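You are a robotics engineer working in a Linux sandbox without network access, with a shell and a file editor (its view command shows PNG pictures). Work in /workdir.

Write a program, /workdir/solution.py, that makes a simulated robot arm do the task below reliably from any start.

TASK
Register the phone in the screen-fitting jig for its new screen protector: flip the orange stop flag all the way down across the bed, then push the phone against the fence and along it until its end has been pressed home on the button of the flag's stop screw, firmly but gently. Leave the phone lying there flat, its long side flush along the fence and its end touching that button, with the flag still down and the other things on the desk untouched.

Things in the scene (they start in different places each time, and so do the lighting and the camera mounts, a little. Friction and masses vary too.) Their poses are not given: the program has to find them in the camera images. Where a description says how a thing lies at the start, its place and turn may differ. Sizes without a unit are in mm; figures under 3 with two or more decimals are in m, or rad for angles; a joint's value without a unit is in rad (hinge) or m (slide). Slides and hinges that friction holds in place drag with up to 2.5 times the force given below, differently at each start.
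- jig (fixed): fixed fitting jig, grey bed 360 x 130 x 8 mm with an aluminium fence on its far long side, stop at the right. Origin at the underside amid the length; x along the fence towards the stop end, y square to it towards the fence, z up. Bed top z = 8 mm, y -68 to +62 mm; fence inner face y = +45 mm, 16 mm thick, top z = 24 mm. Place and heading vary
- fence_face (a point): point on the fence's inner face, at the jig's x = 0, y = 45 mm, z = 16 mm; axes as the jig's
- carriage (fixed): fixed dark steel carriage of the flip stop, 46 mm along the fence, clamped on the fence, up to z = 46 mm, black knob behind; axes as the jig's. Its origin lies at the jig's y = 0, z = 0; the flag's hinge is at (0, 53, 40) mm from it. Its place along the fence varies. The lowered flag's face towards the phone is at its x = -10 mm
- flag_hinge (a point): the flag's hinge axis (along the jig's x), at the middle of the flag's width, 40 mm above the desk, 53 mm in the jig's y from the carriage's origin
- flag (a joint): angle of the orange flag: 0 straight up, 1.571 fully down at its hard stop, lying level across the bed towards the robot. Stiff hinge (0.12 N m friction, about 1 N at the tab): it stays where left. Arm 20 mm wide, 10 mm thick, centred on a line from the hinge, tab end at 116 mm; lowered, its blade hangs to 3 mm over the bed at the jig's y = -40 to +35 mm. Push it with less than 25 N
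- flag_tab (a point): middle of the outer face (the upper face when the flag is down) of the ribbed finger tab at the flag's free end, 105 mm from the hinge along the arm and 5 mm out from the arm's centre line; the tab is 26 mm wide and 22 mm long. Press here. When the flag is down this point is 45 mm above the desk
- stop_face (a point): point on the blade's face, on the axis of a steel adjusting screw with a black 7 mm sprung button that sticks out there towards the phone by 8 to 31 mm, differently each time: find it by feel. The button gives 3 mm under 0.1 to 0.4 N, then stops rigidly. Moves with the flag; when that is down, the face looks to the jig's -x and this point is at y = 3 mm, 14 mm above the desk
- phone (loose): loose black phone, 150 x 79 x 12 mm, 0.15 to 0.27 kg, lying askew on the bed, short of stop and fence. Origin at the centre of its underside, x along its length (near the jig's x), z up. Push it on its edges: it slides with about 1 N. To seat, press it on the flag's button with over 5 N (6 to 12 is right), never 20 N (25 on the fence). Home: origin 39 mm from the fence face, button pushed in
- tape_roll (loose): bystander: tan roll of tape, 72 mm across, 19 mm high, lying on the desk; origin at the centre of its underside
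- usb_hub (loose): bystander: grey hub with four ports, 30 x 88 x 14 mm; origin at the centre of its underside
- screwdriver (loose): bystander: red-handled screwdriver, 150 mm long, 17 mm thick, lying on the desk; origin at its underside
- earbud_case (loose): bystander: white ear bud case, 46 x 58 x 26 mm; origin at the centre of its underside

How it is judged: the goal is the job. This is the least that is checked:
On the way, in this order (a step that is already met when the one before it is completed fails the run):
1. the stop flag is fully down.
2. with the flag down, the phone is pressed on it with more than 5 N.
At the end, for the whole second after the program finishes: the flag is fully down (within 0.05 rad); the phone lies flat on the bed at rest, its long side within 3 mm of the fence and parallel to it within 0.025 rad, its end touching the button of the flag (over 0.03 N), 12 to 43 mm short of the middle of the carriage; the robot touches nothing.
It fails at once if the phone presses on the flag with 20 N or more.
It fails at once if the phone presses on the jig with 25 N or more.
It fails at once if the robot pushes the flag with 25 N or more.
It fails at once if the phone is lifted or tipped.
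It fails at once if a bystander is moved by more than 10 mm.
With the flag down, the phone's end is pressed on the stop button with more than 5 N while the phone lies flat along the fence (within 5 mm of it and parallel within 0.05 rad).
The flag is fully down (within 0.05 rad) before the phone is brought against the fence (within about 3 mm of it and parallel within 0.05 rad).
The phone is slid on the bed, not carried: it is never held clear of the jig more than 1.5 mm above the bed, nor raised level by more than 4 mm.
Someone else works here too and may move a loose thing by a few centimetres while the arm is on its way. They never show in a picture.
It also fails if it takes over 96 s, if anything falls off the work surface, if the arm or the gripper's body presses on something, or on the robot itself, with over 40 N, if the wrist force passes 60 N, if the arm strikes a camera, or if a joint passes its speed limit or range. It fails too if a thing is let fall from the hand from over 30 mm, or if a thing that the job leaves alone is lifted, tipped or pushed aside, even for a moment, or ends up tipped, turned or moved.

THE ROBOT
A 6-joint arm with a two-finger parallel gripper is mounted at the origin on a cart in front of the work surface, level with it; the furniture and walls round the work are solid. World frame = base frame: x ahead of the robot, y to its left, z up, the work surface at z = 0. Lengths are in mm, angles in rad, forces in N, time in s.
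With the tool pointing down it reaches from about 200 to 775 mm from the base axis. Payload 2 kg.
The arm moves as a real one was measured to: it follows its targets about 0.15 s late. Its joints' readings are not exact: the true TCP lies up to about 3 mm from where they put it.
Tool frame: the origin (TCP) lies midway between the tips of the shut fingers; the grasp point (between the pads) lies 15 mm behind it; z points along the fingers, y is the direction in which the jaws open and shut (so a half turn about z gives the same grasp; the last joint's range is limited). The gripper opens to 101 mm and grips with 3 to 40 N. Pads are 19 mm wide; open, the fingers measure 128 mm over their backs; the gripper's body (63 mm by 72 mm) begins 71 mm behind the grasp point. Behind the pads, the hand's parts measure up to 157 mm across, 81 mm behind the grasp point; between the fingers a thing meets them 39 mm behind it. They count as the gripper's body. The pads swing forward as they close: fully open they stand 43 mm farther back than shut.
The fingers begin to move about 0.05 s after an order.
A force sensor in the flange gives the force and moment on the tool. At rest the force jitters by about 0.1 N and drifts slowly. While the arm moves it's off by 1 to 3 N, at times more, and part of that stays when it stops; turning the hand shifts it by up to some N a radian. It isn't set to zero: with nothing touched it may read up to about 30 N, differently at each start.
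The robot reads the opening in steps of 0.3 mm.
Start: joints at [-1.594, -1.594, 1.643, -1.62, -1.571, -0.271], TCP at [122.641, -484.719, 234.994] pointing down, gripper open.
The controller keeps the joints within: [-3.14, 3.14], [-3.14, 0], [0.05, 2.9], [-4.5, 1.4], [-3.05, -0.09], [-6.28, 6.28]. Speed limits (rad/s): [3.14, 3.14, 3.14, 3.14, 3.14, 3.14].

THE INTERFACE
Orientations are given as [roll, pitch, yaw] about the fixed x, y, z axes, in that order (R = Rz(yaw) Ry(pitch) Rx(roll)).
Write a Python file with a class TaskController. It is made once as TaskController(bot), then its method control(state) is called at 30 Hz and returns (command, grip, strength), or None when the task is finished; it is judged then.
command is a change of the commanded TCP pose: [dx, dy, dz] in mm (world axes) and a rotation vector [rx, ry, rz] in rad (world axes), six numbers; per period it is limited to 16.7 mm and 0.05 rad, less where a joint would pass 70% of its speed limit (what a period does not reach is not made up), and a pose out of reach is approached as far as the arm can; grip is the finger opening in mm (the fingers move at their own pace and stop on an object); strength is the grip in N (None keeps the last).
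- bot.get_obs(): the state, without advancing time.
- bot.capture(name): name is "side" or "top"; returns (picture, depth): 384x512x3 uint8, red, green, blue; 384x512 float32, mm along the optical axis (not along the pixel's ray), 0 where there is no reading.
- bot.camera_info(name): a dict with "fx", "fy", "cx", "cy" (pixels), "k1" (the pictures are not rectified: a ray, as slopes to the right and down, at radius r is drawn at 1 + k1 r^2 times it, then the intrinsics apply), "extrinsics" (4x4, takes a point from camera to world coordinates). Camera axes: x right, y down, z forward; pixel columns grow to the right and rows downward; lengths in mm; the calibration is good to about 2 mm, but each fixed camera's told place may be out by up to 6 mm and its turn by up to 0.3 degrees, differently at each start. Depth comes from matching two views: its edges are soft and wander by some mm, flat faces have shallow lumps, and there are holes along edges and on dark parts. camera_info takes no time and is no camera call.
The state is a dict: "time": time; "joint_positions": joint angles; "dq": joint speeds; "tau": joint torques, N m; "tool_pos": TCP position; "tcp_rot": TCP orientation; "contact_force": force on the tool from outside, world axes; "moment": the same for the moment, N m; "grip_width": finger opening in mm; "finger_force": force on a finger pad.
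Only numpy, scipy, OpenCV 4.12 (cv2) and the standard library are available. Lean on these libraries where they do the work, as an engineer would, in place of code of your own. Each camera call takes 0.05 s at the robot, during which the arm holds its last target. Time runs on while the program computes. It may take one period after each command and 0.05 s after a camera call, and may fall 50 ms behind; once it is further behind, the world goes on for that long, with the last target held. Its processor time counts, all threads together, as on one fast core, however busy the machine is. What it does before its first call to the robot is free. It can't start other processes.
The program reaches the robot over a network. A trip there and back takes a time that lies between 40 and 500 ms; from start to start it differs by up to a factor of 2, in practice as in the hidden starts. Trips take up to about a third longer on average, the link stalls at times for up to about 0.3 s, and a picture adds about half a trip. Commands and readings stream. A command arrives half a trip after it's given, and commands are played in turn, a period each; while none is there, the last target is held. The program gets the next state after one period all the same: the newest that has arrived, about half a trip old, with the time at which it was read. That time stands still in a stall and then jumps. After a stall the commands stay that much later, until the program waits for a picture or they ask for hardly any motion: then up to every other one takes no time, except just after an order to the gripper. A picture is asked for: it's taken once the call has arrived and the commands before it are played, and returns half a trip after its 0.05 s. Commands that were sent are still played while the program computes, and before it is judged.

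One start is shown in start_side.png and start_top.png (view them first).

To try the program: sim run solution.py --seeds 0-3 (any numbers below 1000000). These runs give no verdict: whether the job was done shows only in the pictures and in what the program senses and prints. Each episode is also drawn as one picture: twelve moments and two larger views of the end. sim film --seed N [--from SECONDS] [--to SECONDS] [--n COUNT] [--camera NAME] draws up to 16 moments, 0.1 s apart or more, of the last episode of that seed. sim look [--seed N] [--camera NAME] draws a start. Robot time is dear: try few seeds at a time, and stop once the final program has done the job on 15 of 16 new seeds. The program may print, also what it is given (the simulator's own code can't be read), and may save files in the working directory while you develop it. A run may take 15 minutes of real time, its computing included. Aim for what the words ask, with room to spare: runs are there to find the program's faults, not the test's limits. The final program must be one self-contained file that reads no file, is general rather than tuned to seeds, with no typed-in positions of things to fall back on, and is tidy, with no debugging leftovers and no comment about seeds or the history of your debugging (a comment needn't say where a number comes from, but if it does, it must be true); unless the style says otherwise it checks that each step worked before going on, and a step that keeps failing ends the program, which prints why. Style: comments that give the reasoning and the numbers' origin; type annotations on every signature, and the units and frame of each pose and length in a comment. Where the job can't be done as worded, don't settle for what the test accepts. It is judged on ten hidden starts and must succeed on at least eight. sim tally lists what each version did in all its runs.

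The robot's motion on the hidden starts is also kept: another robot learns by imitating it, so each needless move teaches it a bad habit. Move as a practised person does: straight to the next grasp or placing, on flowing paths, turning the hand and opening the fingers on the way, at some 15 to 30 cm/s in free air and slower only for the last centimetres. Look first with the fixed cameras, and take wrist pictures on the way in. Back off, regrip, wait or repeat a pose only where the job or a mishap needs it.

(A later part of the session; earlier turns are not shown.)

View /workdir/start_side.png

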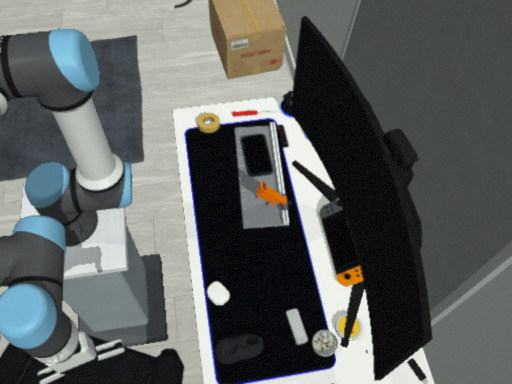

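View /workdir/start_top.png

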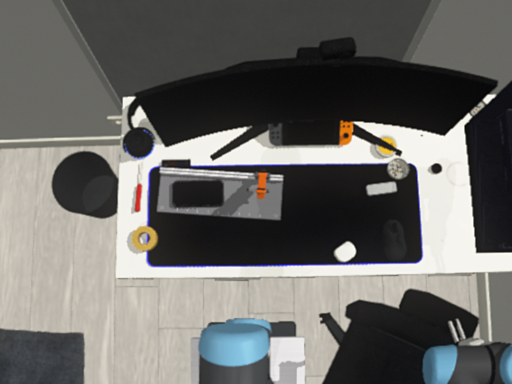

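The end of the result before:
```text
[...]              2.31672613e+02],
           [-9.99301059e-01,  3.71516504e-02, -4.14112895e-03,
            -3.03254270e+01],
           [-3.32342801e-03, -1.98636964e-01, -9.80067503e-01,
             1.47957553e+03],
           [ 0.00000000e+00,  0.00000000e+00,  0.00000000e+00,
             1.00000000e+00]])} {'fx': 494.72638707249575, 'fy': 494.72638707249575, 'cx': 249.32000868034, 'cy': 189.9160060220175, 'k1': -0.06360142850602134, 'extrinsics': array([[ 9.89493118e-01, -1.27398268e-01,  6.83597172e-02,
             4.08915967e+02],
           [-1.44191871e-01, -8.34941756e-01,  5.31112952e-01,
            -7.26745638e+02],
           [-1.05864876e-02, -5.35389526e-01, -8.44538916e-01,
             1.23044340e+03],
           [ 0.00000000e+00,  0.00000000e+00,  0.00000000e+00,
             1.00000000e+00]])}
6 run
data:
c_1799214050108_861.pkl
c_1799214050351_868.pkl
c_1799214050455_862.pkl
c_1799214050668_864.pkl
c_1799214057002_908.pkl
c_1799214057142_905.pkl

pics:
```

```bash
cd /workdir; ls data pics; cat > viz.py <<'E'
import numpy as np, pickle, glob, cv2
def proj(P,i):
    E=i['extrinsics']; c=(P-E[:3,3])@E[:3,:3]
    x=c[...,0]/c[...,2]; y=c[...,1]/c[...,2]; k=1+i['k1']*(x*x+y*y)
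    return (i['fx']*x*k+i['cx']).astype('f4'),(i['fy']*y*k+i['cy']).astype('f4')
def cloud(d,i):
    v,u=np.mgrid[:384,:512]; xd=(u-i['cx'])/i['fx']; yd=(v-i['cy'])/i['fy']; x,y=xd,yd
    for _ in range(8):
        k=1+i['k1']*(x*x+y*y); x=xd/k;y=yd/k
    E=i['extrinsics']
    return np.stack([x*d,y*d,d],-1)@E[:3,:3].T+E[:3,3]
if __name__=='__main__':
  for cam,box in (('top',(110,130,400,280)),('side',(180,90,340,330))):
    rows=[]
    for f in sorted(glob.glob('data/c_*')):
        d=pickle.load(open(f,'rb')); im,de=d[cam][0]
        P=cloud(de,d[cam+'i']); h=cv2.applyColorMap(np.clip((P[...,2]+10)*255/70,0,255).astype('u1'),cv2.COLORMAP_TURBO); h[de==0]=255
        x0,y0,x1,y1=box
        rows.append(cv2.resize(np.hstack([im[y0:y1,x0:x1,::-1],h[y0:y1,x0:x1]]),None,fx=3,fy=3,interpolation=cv2.INTER_CUBIC))
    if cam=='top':
        cv2.imwrite('a.png',np.vstack(rows[:3]));cv2.imwrite('b.png',np.vstack(rows[3:]))
    else: cv2.imwrite('c.png',np.vstack([np.hstack(rows[:2]),np.hstack(rows[2:4])]))
E
python3 viz.py
```

View /workdir/a.png

View /workdir/b.png

View /workdir/c.png

```text
data:
c_1799214050108_861.pkl
c_1799214050351_868.pkl
c_1799214050455_862.pkl
c_1799214050668_864.pkl
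c_1799214057002_908.pkl
c_1799214057142_905.pkl

pics:
```

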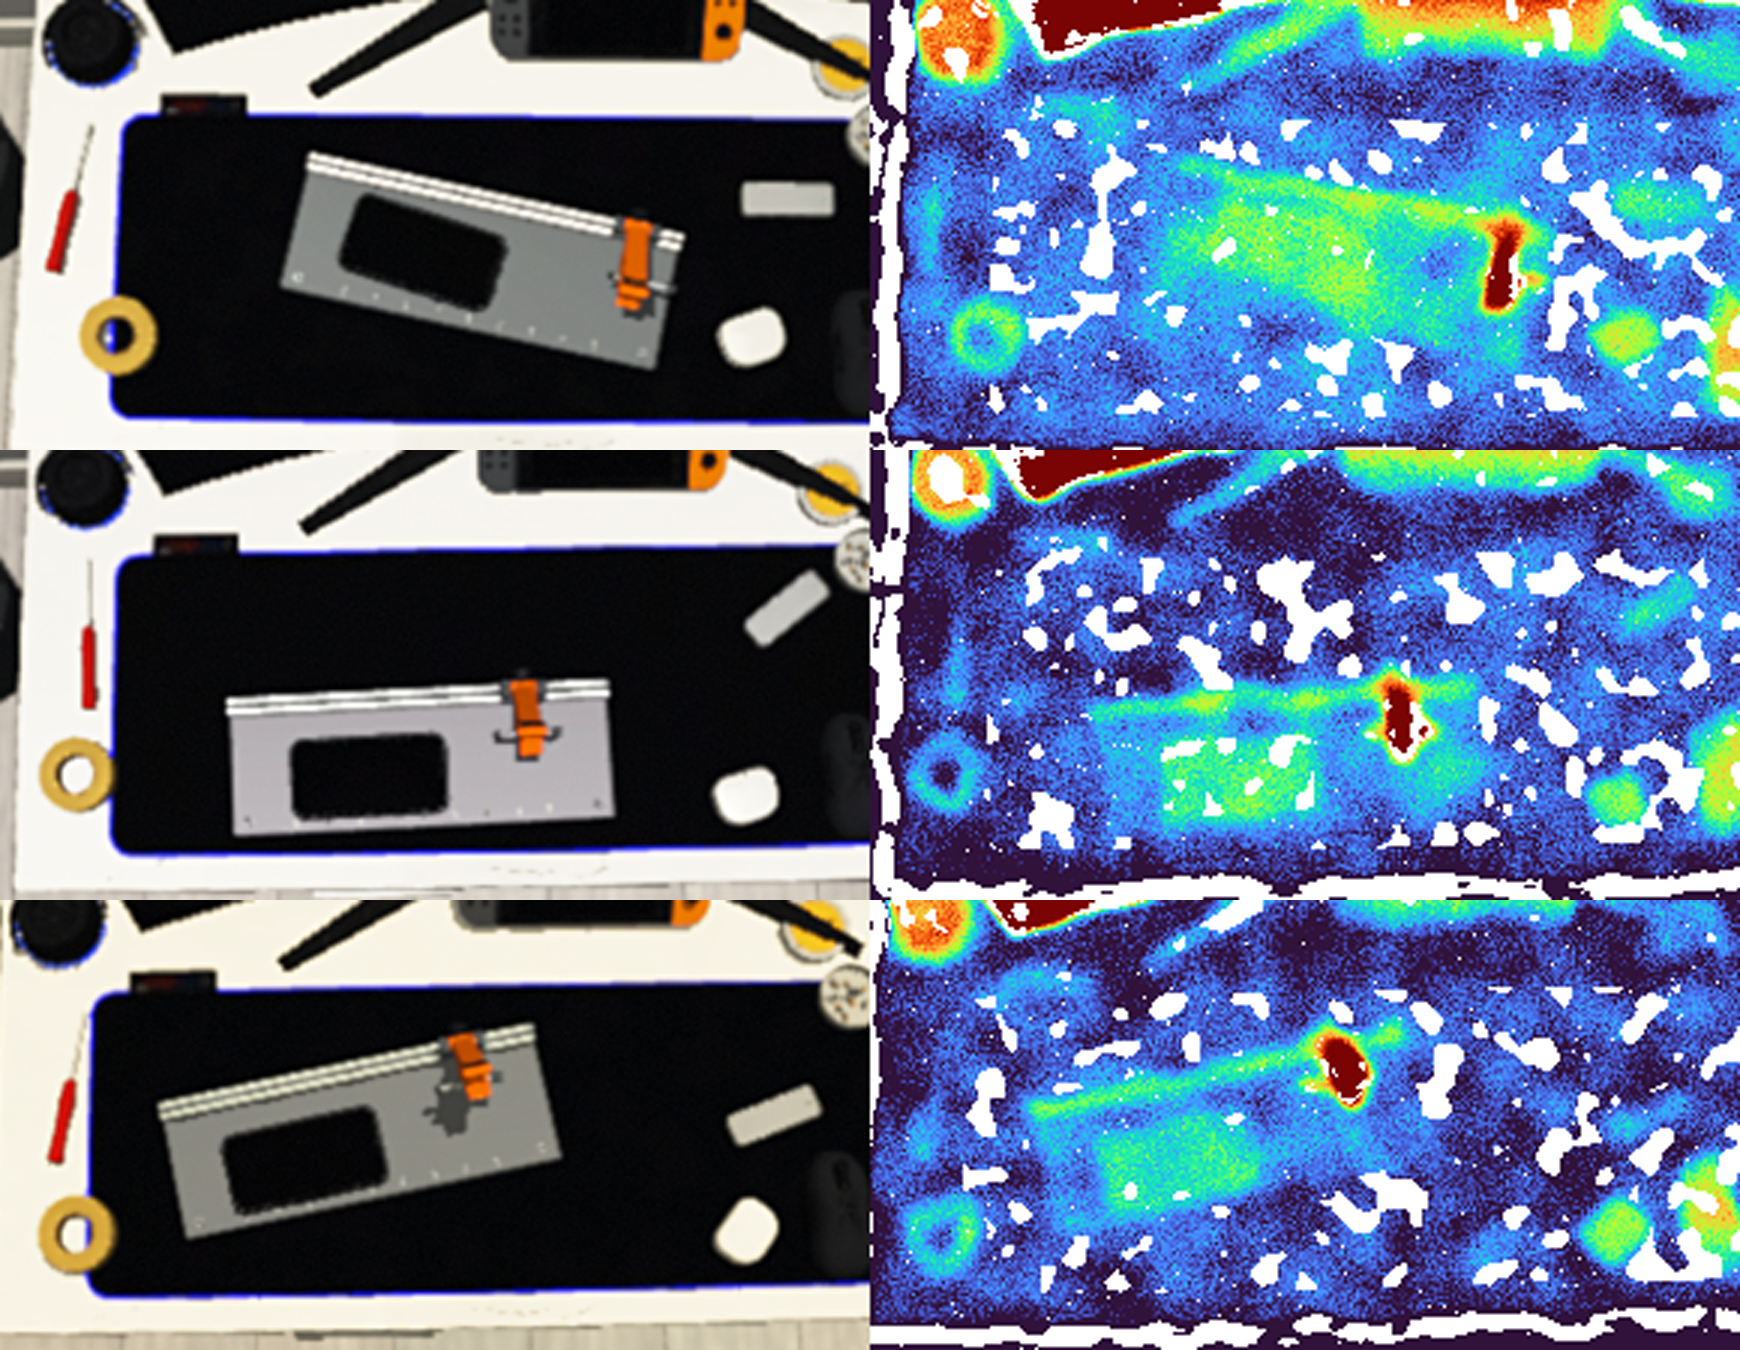

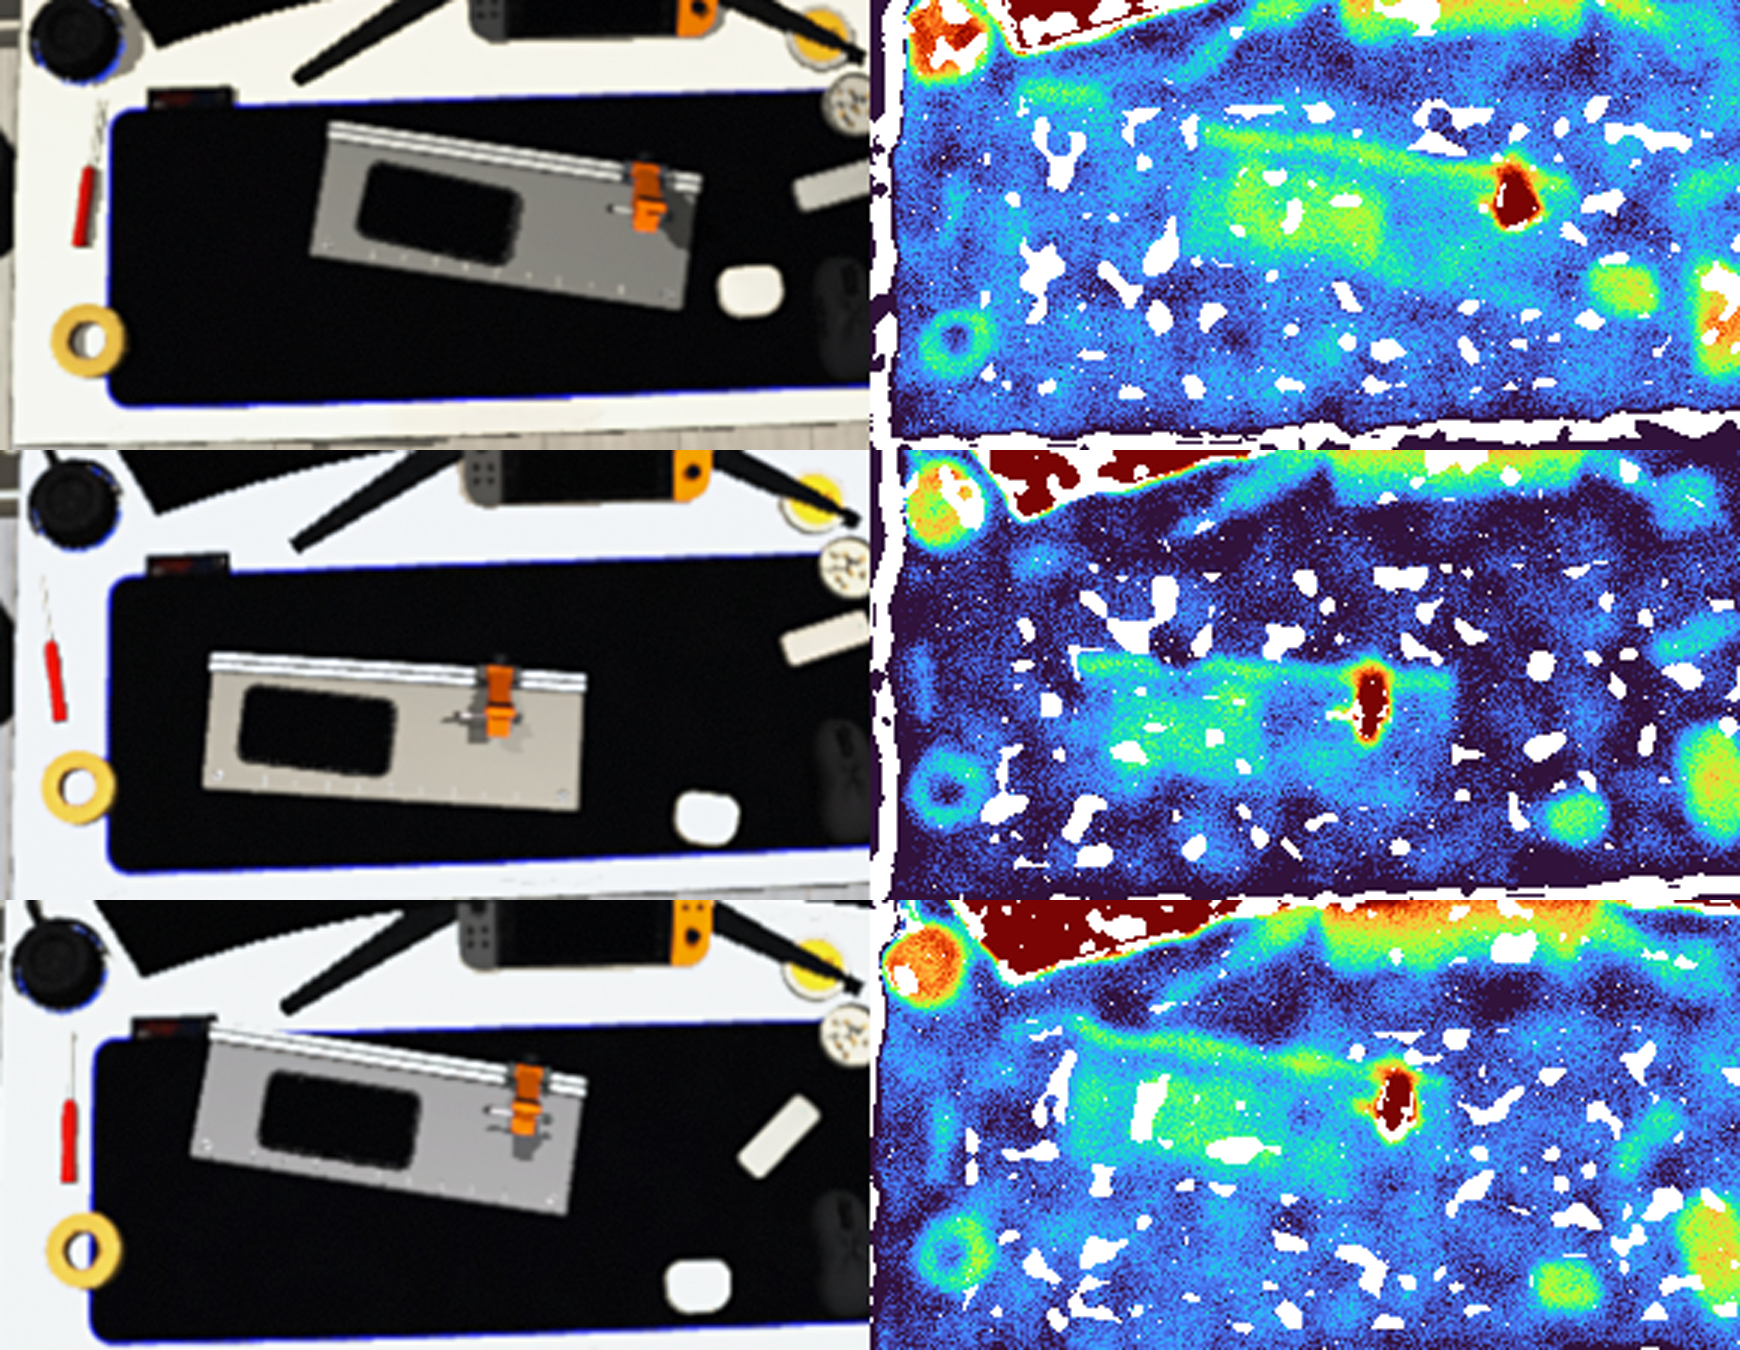

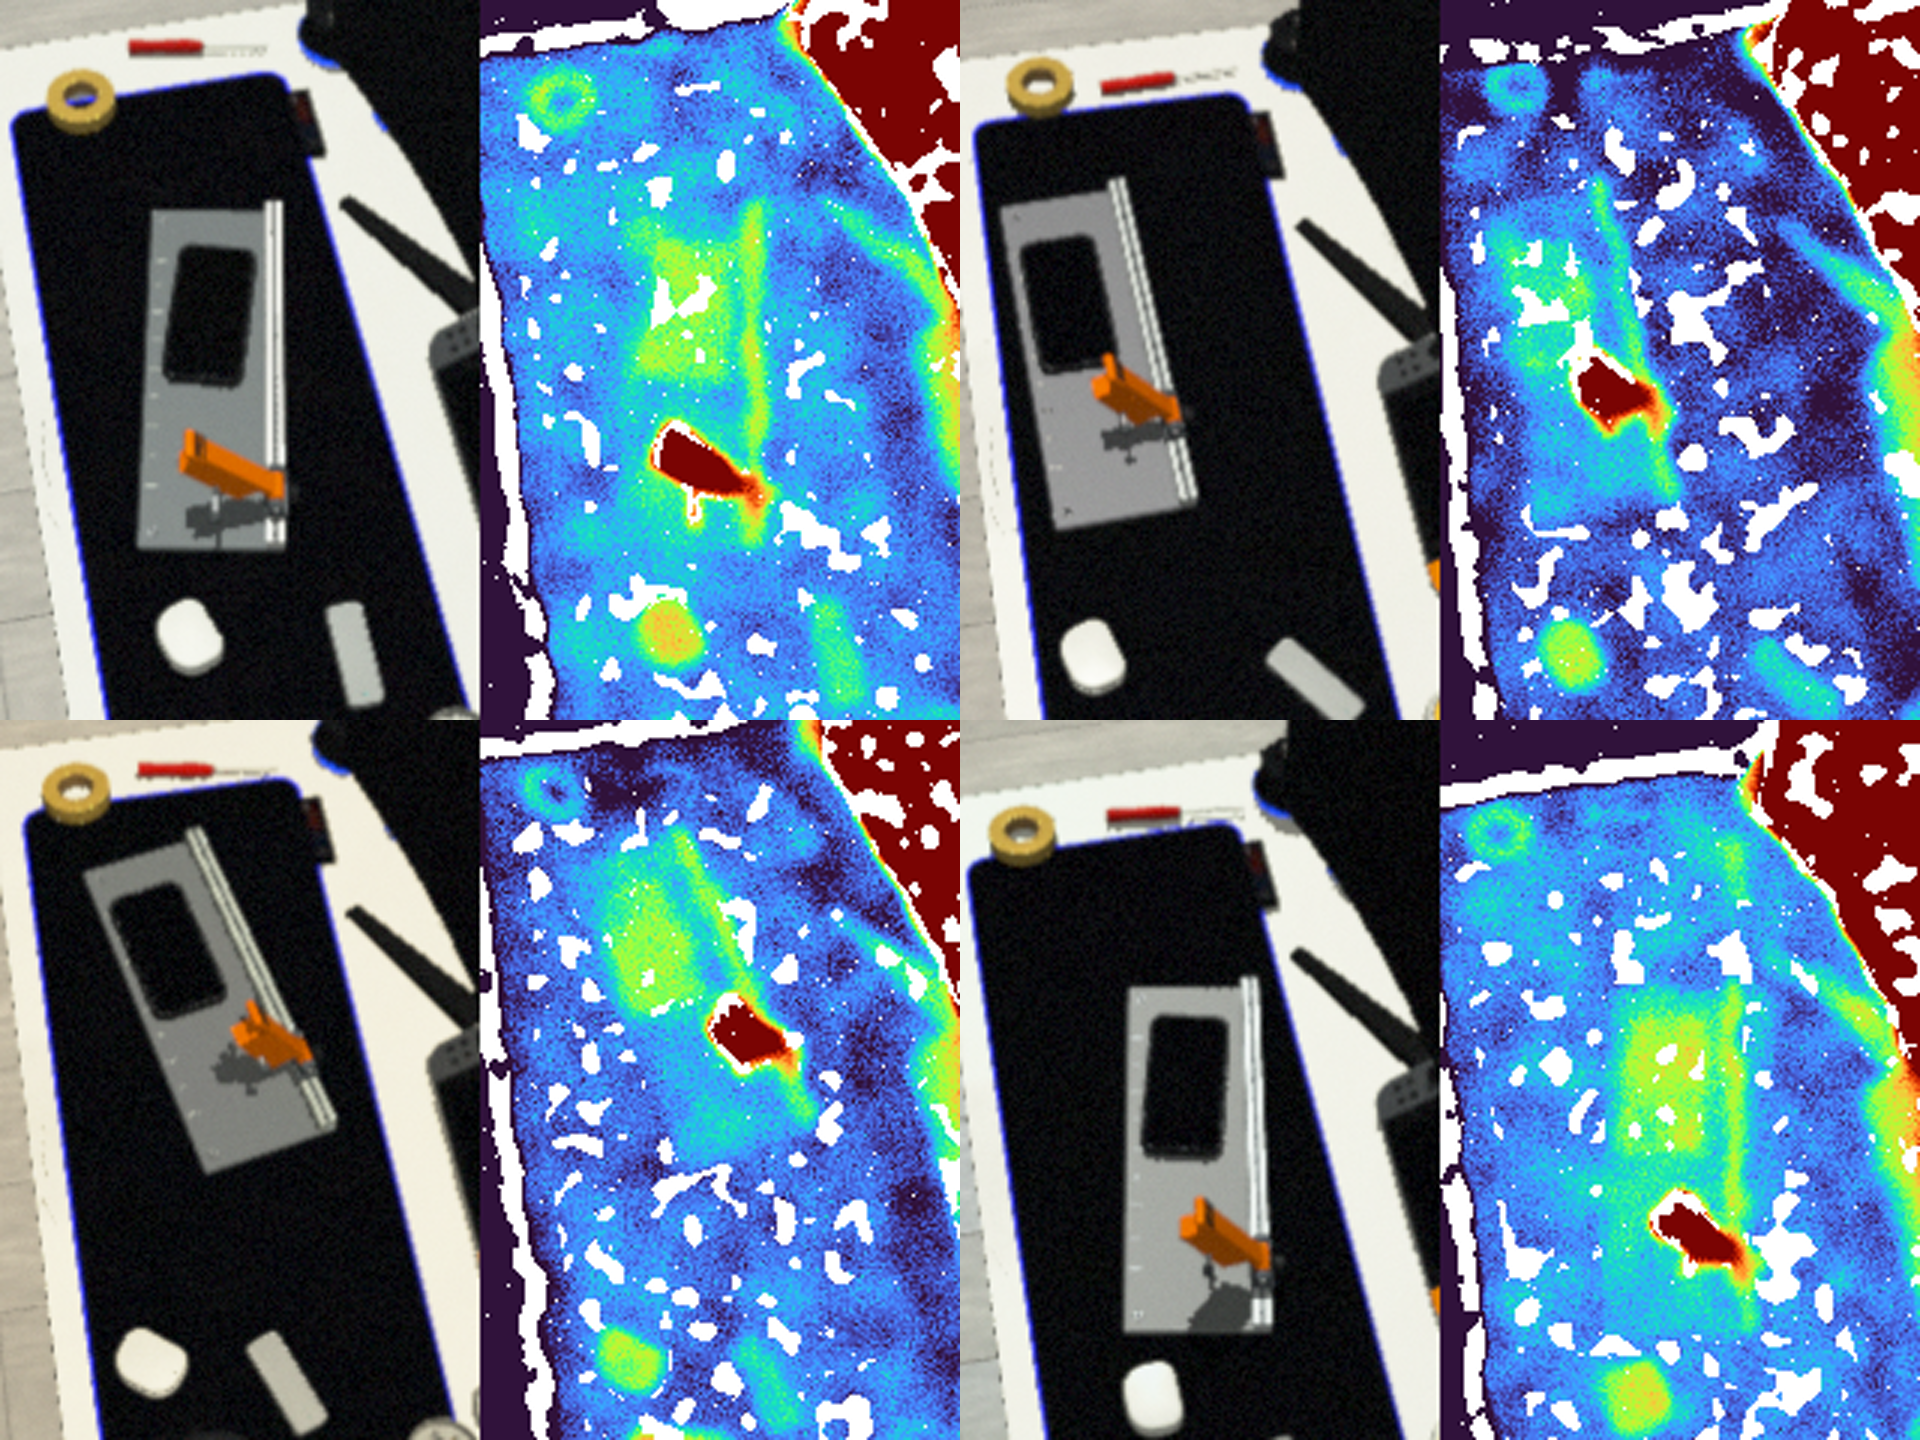

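```bash
cd /workdir; cat > percep.py <<'E'
from __future__ import annotations

from dataclasses import dataclass
from typing import Any, Callable, Generator, Optional

import cv2
import numpy as np
from scipy.interpolate import BSpline
from scipy.ndimage import gaussian_filter1d
from scipy.optimize import least_squares, minimize
from scipy.spatial.transform import Rotation

Array = np.ndarray

# Geometry from the task description: mm, jig frame.
BED_HALF_LENGTH, BED_NEAR_Y, BED_FAR_Y, BED_Z = 180.0, -68.0, 62.0, 8.0
FENCE_Y, FENCE_BACK_Y, FENCE_Z = 45.0, 61.0, 24.0
HINGE_Y, HINGE_Z = 53.0, 40.0
FLAG_DOWN = np.pi / 2                       # rad from upright
FLAG_HALF_WIDTH, FLAG_HALF_THICK = 10.0, 5.0
SCREW_Y, SCREW_Z = 3.0, 14.0                # the screw's axis with the flag down
BUTTON_MIN, BUTTON_MAX, BUTTON_TRAVEL = 8.0, 31.0, 3.0
PHONE_HALF = np.array([75.0, 39.5])         # half length, half width
PHONE_MID_Z = 14.0


@dataclass
class Frame:
    """A level frame: origin (mm) and heading (rad) in its parent frame; z is shared."""
    x: float
    y: float
    yaw: float

    def axes(self) -> Array:
        """Rotation matrix whose columns are this frame's axes in the parent."""
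        c, s = np.cos(self.yaw), np.sin(self.yaw)
        return np.array([[c, -s, 0.0], [s, c, 0.0], [0.0, 0.0, 1.0]])

    def to_parent(self, points: Any) -> Array:
        """Points (..., 3), mm, from this frame into the parent."""
        return np.asarray(points, float) @ self.axes().T + [self.x, self.y, 0.0]

    def to_local(self, points: Any) -> Array:
        """Points (..., 3), mm, from the parent into this frame."""
        return (np.asarray(points, float) - [self.x, self.y, 0.0]) @ self.axes()


def level_grid(xs: Array, ys: Array, z: float) -> Array:
    """Points (rows = ys, columns = xs, 3), mm, on a level plane."""
    gx, gy = np.meshgrid(xs, ys)
    return np.stack([gx, gy, np.full_like(gx, z)], axis=-1)


class View:
    """One picture from a fixed camera, with the means to look up world points in it."""

    def __init__(self, picture: Array, depth: Array, info: dict) -> None:
        self.rgb = picture.astype(np.float32)
        self.grey = self.rgb.mean(axis=2)
        self.depth = depth
        self.k1 = float(info["k1"])
        self.matrix = np.array([[info["fx"], 0, info["cx"]], [0, info["fy"], info["cy"]], [0, 0, 1.0]])
        self.pose = np.array(info["extrinsics"], float)     # camera -> world, mm

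    def project(self, points: Array) -> Array:
        """Pixels (..., 2) of world points (..., 3), mm."""
        local = (points - self.pose[:3, 3]) @ self.pose[:3, :3]
        slopes = local[..., :2] / local[..., 2:]
        slopes = slopes * (1 + self.k1 * (slopes ** 2).sum(axis=-1, keepdims=True))
        return slopes * np.diag(self.matrix)[:2] + self.matrix[:2, 2]

    def sample(self, image: Array, points: Array) -> Array:
        """Values of an image of this view at world points (rows, columns, 3), mm."""
        return cv2.remap(image, self.project(points).astype(np.float32), None, cv2.INTER_LINEAR)

    def orange(self) -> Array:
        """Soft mask (0 to 1) of the flag's colour; a ratio, so that shading matters little."""
        red, green, blue = np.moveaxis(self.rgb, 2, 0)
        saturation = (red - blue) / (red + 20)
        return (np.clip((saturation - 0.2) / 0.5, 0, 1) * (green < 0.85 * red) * np.clip(red / 110, 0, 1)).astype(np.float32)

    def level(self) -> Array:
        """Correct the told tilt and height of the camera so that the desk it sees lies at z = 0."""
        rows, cols = np.nonzero(self.depth[::4, ::4])
        pixels = 4.0 * np.column_stack([cols, rows])
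        slopes = cv2.undistortPoints(pixels[:, None], self.matrix, np.array([self.k1, 0, 0, 0]))[:, 0]
        local = np.column_stack([slopes, np.ones(len(slopes))]) * self.depth[4 * rows, 4 * cols, None]
        offsets = local @ self.pose[:3, :3].T               # mm from the camera, world axes
        height = offsets[:, 2] + self.pose[2, 3]
        design = np.column_stack([offsets[:, :2], np.ones(len(height))])
        plane = np.zeros(3)
        for band in (20.0, 10.0, 6.0, 5.0, 5.0):            # mm; narrowing sheds the things on the desk
            on_desk = np.abs(height - design @ plane) < band
            plane = np.linalg.lstsq(design[on_desk], height[on_desk], rcond=None)[0]
        self.pose[:3, :3] = Rotation.from_rotvec([-plane[1], plane[0], 0]).as_matrix() @ self.pose[:3, :3]
        self.pose[2, 3] -= plane[2]
        return plane


def best_match(image: Array, step: float, draw: Callable[[Array], Array], half: tuple[float, float],
               yaws: Array) -> tuple[Frame, float]:
    """Best place of a turned pattern in a plan view of `step` mm a pixel, and its correlation."""
    nx, ny = int(half[0] / step), int(half[1] / step)
    grid = level_grid(step * np.arange(-nx, nx + 1), step * np.arange(-ny, ny + 1), 0.0)
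    best = (Frame(0, 0, 0), -1.0)
    for yaw in yaws:
        pattern = draw(Frame(0, 0, yaw).to_local(grid)).astype(np.float32)
        _, score, _, (col, row) = cv2.minMaxLoc(cv2.matchTemplate(image, pattern, cv2.TM_CCORR))
        score /= np.abs(pattern).sum()
        if score > best[1]:
            best = (Frame(step * (col + nx), step * (row + ny), yaw), score)
    return best


def fit_outline(view: View, parent: Frame, start: Frame, points: Array, normals: Array, image: Array,
                ) -> tuple[Frame, Array]:
    """normals point to the dark side"""
    frame = start
    for reach in (12.0, 7.0):
        offsets = np.arange(-reach, reach + 0.1, 0.5)
        probes = frame.to_parent(points[:, None] + offsets[:, None] * normals[:, None])
        profile = view.sample(image, parent.to_parent(probes))
        fall = -gaussian_filter1d(profile, 3.0, axis=1, order=1, mode="nearest")
        peak = fall.argmax(axis=1)
        index = np.arange(len(points))
        dark = profile[index, np.minimum(peak + 8, len(offsets) - 1)]
        light = profile[index, np.maximum(peak - 8, 0)]
        seen = (light > 2 * dark + 20) & (peak > 0) & (peak < len(offsets) - 1)
        found = probes[index, peak]

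        def misfit(pose: Array) -> Array:
            return ((Frame(*pose).to_local(found) - points) * normals).sum(axis=1) * seen

        fit = least_squares(misfit, [frame.x, frame.y, frame.yaw], loss="soft_l1", f_scale=1.5, x_scale=[1, 1, 0.01])
        frame = Frame(*fit.x)
    return frame, np.where(seen, fit.fun, np.nan)


def outline(edges: list, spacing: float = 5.0) -> tuple[Array, Array, Array]:
    points, normals, side = [], [], []
    for k, (a, b, normal) in enumerate(edges):
        count = int(np.linalg.norm(np.subtract(a, b)) / spacing) + 1
        points.append(np.linspace(a, b, count)); normals.append(np.tile(normal, (count, 1))); side += [k] * count
    return np.vstack(points), np.vstack(normals).astype(float), np.array(side)


def jig_pattern(p: Array) -> Array:
    x, y = p[..., 0], p[..., 1]
    beyond = np.maximum(np.abs(x) - BED_HALF_LENGTH, np.maximum(y - BED_FAR_Y, BED_NEAR_Y - y))
    return 1.0 * ((beyond < 0) & (beyond > -16)) - 1.0 * ((beyond > 0) & (beyond < 16))


def find_jig(view: View) -> tuple[Frame, float]:
    xs, ys = np.arange(150.0, 950.0, 4.0), np.arange(-700.0, 700.0, 4.0)
    plan = np.clip(view.sample(view.grey, level_grid(xs, ys, BED_Z)) / 40 - 1, -1, 1)
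    match, score = best_match(plan, 4.0, jig_pattern, (190, 220), -np.pi / 2 + np.arange(-0.6, 0.61, 0.04))
    return Frame(match.x + xs[0], match.y + ys[0], match.yaw), score


def refine_jig(view: View, jig: Frame):
    eye = jig.to_local(view.pose[:3, 3]); h = BED_HALF_LENGTH
    zn = 0 if eye[1] < BED_NEAR_Y else BED_Z
    zl = 0 if eye[0] < -h else BED_Z
    zr = 0 if eye[0] > h else BED_Z
    pts, nor, side = outline([((-h + 8, BED_NEAR_Y, zn), (h - 8, BED_NEAR_Y, zn), (0, -1, 0)),
                        ((-h + 8, FENCE_BACK_Y, FENCE_Z), (h - 8, FENCE_BACK_Y, FENCE_Z), (0, 1, 0)),
                        ((-h, -62, zl), (-h, 38, zl), (-1, 0, 0)), ((h, -62, zr), (h, 38, zr), (1, 0, 0))])
    f, r = fit_outline(view, Frame(0, 0, 0), jig, pts, nor, view.grey)
    return f, [(round(float(np.nanmedian(r[side == k])), 1), round(float(np.mean(np.abs(r[side == k]) < 3)), 1)) for k in range(4)]


def phone_pattern(p: Array) -> Array:
    beyond = (np.abs(p[..., :2]) - PHONE_HALF).max(axis=-1)
    return 2.0 * ((beyond > 0) & (beyond < 8)) - 1.0 * (beyond < 0)


def find_phone(view: View, jig: Frame):
    xs, ys = np.arange(-240.0, 200.0, 2.0), np.arange(-140.0, 100.0, 2.0)
    grid = level_grid(xs, ys, PHONE_MID_Z)
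    plan = np.clip(view.sample(view.grey, jig.to_parent(grid)) / 30 - 1, -1, 1)
    plan *= (np.abs(grid[..., 0]) < BED_HALF_LENGTH) & (grid[..., 1] > BED_NEAR_Y) & (grid[..., 1] < BED_FAR_Y)
    match, score = best_match(plan, 2.0, phone_pattern, (98, 86), np.arange(-0.6, 0.61, 0.05))
    a, b = PHONE_HALF; z = PHONE_MID_Z
    pts, nor, side = outline([((-a + 14, -b, z), (a - 14, -b, z), (0, 1, 0)), ((-a + 14, b, z), (a - 14, b, z), (0, -1, 0)),
                              ((-a, -b + 14, z), (-a, b - 14, z), (1, 0, 0)), ((a, -b + 14, z), (a, b - 14, z), (-1, 0, 0))], 3.0)
    f, r = fit_outline(view, jig, Frame(match.x + xs[0], match.y + ys[0], match.yaw), pts, nor, np.minimum(view.grey, 120))
    return f, score, [(round(float(np.nanmedian(r[side == k])), 1), round(float(np.mean(np.abs(r[side == k]) < 3)), 1)) for k in range(4)]


def on_flag(carriage_x: float, angle: float, points: Any) -> Array:
    """Jig-frame places (mm) of flag points given as (across, along the arm, out of its upper face), mm."""
    c, s = np.cos(angle), np.sin(angle)
    return np.asarray(points, float) @ np.array([[1, 0, 0], [0, -s, c], [0, c, s]]) + [carriage_x, HINGE_Y, HINGE_Z]

FLAG_BOXES = np.array([[(a, b, c) for a in across for b in along for c in out] for across, along, out in (
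    ((-10, 10), (-6, 116), (-5, 5)), ((-13, 13), (94, 116), (-5, 5)), ((-10, 10), (18, 93), (-29, -5)))], float)


def find_flag(views, jigs):
    crops = []
    for view, jig in zip(views, jigs):
        corners = view.project(jig.to_parent([(x, y, z) for x in (-180, 190) for y in (-70, 70) for z in (8, 160)]))
        lo = np.maximum(corners.min(axis=0).astype(int), 0); hi = corners.max(axis=0).astype(int)
        crops.append((cv2.resize(view.orange()[lo[1]:hi[1], lo[0]:hi[0]], None, fx=3, fy=3) - 0.5, lo))

    def cost(p):
        total = 0
        for view, jig, (crop, lo) in zip(views, jigs, crops):
            mask = np.zeros(crop.shape, np.uint8)
            for box in view.project(jig.to_parent(on_flag(p[0], p[1], FLAG_BOXES))):
                cv2.fillConvexPoly(mask, cv2.convexHull(np.int32(16 * (3 * (box - lo) + 1))), 1, shift=4)
            total += cv2.mean(crop, mask)[0] * cv2.countNonZero(mask)
        return -total / 9
    x = min(np.arange(-60, 180, 10.0), key=lambda x: cost((x, 0.7)))
    a = min(np.arange(0, 1.6, 0.15), key=lambda a: cost((x, a)))
    r = minimize(cost, [x, a], method="Nelder-Mead", options=dict(initial_simplex=[[x, a], [x + 4, a], [x, a + 0.08]], maxfev=50))
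    return r.x, r.fun
E
cat > t1.py <<'E'
from percep import *
import pickle,glob,time
np.set_printoptions(precision=3,suppress=True)
rows=[]
for f in sorted(glob.glob('data/c_*')):
    d=pickle.load(open(f,'rb'))
    for lev in (0,1):
        V=[View(*d[n][0],d[n+'i']) for n in('top','side')]
        t=time.process_time()
        if lev: print('  plane',[v.level()*[1450,1450,1] for v in V], [View(*d[n][1],d[n+'i']).level()*[1450,1450,1] for n in('top','side')])
        j,s=find_jig(V[0]); R=[refine_jig(v,j) for v in V]; J=[r[0] for r in R]
        a,b=[np.array([q.x,q.y,q.yaw]) for q in J]
        print(lev,round(s,2),a,b-a,[r[1] for r in R] if lev else '')
    P=[find_phone(v,q) for v,q in zip(V,J)]
    for p in P: print('  phone',np.array([p[0].x,p[0].y,p[0].yaw,p[1]]),p[2])
    fl=find_flag(V,J); print('  time',time.process_time()-t)
    print('  flag',fl,find_flag(V[:1],J[:1]),find_flag(V[1:],J[1:]))
    row=[]
    for v,q in zip(V,J):
        c=v.project(q.to_parent(on_flag(*fl[0],[0,55,-10]))).astype(int)-24
        im=cv2.resize(v.rgb[c[1]:c[1]+48,c[0]:c[0]+48,::-1].astype('u1'),None,fx=9,fy=9,interpolation=cv2.INTER_CUBIC)
        g=lambda p:np.int32((v.project(q.to_parent(on_flag(*fl[0],p)))-c)*9+4)
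        for b in g(FLAG_BOXES): cv2.polylines(im,[cv2.convexHull(b)],True,(0,255,0))
        for p in g([(-18,50,-26),(-41,50,-26)]): cv2.circle(im,tuple(map(int,p)),2,(0,0,255),-1)
        row.append(im)
    rows.append(np.hstack(row))
cv2.imwrite('a.png',np.vstack([np.hstack(rows[i:i+2]) for i in (0,2,4)]))
from viz import cloud
P=np.vstack([cloud(d[n][0][1],d[n+'i'])[d[n][0][1]>0] for n in ('top','side')])
for y in range(-400,400,100):
    print(y,[int(np.percentile(P[m,0],1)) if (m:=(abs(P[:,1]-y-50)<50)&(P[:,2]>z)&(P[:,2]<z+100)&(P[:,0]>300)).sum()>10 else None for z in (170,270,370,470)])
E
python3 t1.py
```

View /workdir/a.png

```text
0 0.69 [510.713 -63.173  -1.787] [-8.012  3.926  0.006] 
  plane [array([1.623, 3.119, 0.097]), array([-14.097,   4.502,   2.705])] [array([ 5.059,  2.71 , -1.22 ]), array([-9.708,  3.415,  2.66 ])]
1 0.7 [509.029 -66.296  -1.786] [4.997 1.245 0.005] [[(0.0, 1.0), (0.0, 1.0), (0.0, 1.0), (-0.0, 1.0)], [(-0.0, 1.0), (-0.0, 1.0), (-2.0, 1.0), (-2.0, 1.0)]]
  phone [-55.169  -8.883  -0.098   0.716] [(1.1, 1.0), (1.0, 1.0), (0.5, 1.0), (0.5, 1.0)]
  phone [-53.702  -8.05   -0.102   0.627] [(1.0, 1.0), (1.0, 1.0), (-1.4, 1.0), (-1.6, 1.0)]
  time 0.15050646000000012
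  flag (array([136.325,   0.733]), np.float64(-298.17927799953355)) (array([136.11 ,   0.749]), np.float64(-116.17810575829611)) (array([135.873,   0.733]), np.float64(-182.18423773845038))
0 0.7 [445.367 -16.453  -1.532] [ 2.887  2.298 -0.003] 
  plane [array([-3.001, -1.643, -3.926]), array([-1.109, -3.82 , -1.756])] [array([ 0.515,  1.111, -4.299]), array([-1.691, -5.206, -1.338])]
1 0.68 [448.961 -14.665  -1.532] [ 0.437  5.912 -0.003] [[(0.5, 1.0), (0.5, 1.0), (0.5, 1.0), (0.5, 1.0)], [(0.0, 1.0), (0.0, 1.0), (-2.0, 1.0), (-1.5, 1.0)]]
  phone [-49.558 -19.399   0.002   0.715] [(2.0, 1.0), (2.0, 1.0), (1.7, 1.0), (1.8, 0.8)]
  phone [-48.195 -19.182   0.002   0.652] [(1.6, 1.0), (1.5, 1.0), (-1.0, 1.0), (-1.5, 0.9)]
  time 0.14361040000000003
  flag (array([99.373,  0.524]), np.float64(-234.96744171447224)) (array([99.289,  0.535]), np.float64(-86.42537298798561)) (array([99.559,  0.522]), np.float64(-148.70983399947485))
0 0.69 [504.817  35.75   -1.373] [  5.821 -11.4    -0.001] 
  plane [array([ 1.848,  8.121, -4.718]), array([-3.265, -1.535,  0.101])] [array([ 2.765,  8.165, -5.082]), array([-7.234, -2.248,  0.991])]
1 0.7 [503.697  27.67   -1.372] [ 9.792 -1.562 -0.002] [[(0.0, 1.0), (0.0, 1.0), (0.0, 1.0), (0.0, 1.0)], [(0.0, 1.0), (-0.2, 0.9), (-1.1, 1.0), (-1.0, 1.0)]]
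  phone [-56.577 -20.869   0.009   0.752] [(0.9, 1.0), (1.0, 1.0), (1.0, 1.0), (1.0, 1.0)]
  phone [-54.92  -20.858   0.006   0.69 ] [(0.5, 1.0), (0.5, 1.0), (-1.6, 0.9), (-1.2, 1.0)]
  time 0.14484853999999991
  flag (array([110.755,   0.477]), np.float64(-214.8438442216979)) (array([110.754,   0.478]), np.float64(-86.11948718627293)) (array([111.254,   0.475]), np.float64(-128.95601483186084))
0 0.68 [536.411 -98.908  -1.751] [-0.407  6.928  0.004] 
  plane [array([ 6.32 ,  4.684, -0.884]), array([0.354, 2.836, 1.908])] [array([ 7.429,  7.465, -0.753]), array([ 8.288,  7.543, -0.601])]
1 0.69 [ 529.943 -103.754   -1.751] [5.414 7.681 0.004] [[(-0.0, 1.0), (0.0, 0.9), (0.0, 1.0), (0.0, 1.0)], [(0.0, 1.0), (-0.0, 1.0), (-1.3, 1.0), (-2.2, 1.0)]]
  phone [-62.898 -12.45   -0.07    0.757] [(1.0, 1.0), (1.0, 1.0), (-1.2, 1.0), (-1.6, 0.9)]
  phone [-62.916 -11.983  -0.066   0.661] [(2.0, 0.9), (2.0, 0.9), (-1.3, 1.0), (-4.2, 0.0)]
  time 0.14064248000000013
  flag (array([125.647,   0.517]), np.float64(-235.60301596919695)) (array([125.737,   0.52 ]), np.float64(-90.21549583143657)) (array([125.677,   0.524]), np.float64(-145.28469228082233))
0 0.71 [482.752   6.392  -1.668] [-1.267  4.237  0.005] 
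  plane [array([-5.772,  4.146, -5.571]), array([0.279, 3.807, 2.341])] [array([-0.184,  5.957, -6.366]), array([1.039, 1.938, 2.561])]
1 0.69 [489.682   2.261  -1.667] [-8.67   2.545  0.005] [[(0.0, 1.0), (-0.0, 1.0), (0.0, 1.0), (-0.0, 1.0)], [(0.1, 1.0), (0.1, 1.0), (-1.8, 1.0), (-1.4, 1.0)]]
  phone [-73.883  -8.053  -0.052   0.712] [(2.1, 1.0), (2.0, 1.0), (2.0, 1.0), (2.1, 0.9)]
  phone [-71.94   -7.716  -0.052   0.655] [(2.2, 1.0), (2.2, 1.0), (-0.9, 1.0), (-1.0, 0.9)]
  time 0.1435921400000002
  flag (array([97.515,  0.526]), np.float64(-237.87494044833713)) (array([97.165,  0.535]), np.float64(-81.98676871922281)) (array([98.136,  0.528]), np.float64(-156.73553869459363))
0 0.61 [556.339   2.13   -1.759] [ 2.918 -0.846  0.006] 
  plane [array([ 2.299,  4.933, -1.123]), array([ 0.189,  5.477, -2.573])] [array([-2.536,  5.91 , -0.041]), array([-5.054,  5.27 , -1.83 ])]
1 0.62 [554.166  -2.791  -1.758] [ 4.926 -0.639  0.005] [[(-0.0, 1.0), (-0.5, 0.7), (-1.0, 1.0), (-1.0, 1.0)], [(-0.0, 1.0), (0.0, 0.7), (-3.1, 0.1), (-1.4, 1.0)]]
  phone [-44.52  -14.197  -0.006   0.712] [(1.6, 1.0), (1.5, 1.0), (2.0, 1.0), (2.5, 1.0)]
  phone [-42.637 -13.391  -0.015   0.183] [(1.3, 1.0), (1.5, 0.8), (-1.8, 0.4), (-0.7, 0.7)]
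  time 0.13850993000000011
  flag (array([125.196,   0.519]), np.float64(-182.26089159647623)) (array([124.699,   0.526]), np.float64(-77.95237586564488)) (array([125.377,   0.507]), np.float64(-106.75075001186795))
-400 [732, 733, 731, 906]
-300 [736, 740, 739, 751]
-200 [736, 738, 738, 743]
-100 [729, 728, 727, 904]
0 [708, 708, 710, 903]
100 [676, 676, 683, 899]
200 [672, 673, 677, 903]
300 [879, 884, 892, 901]
```

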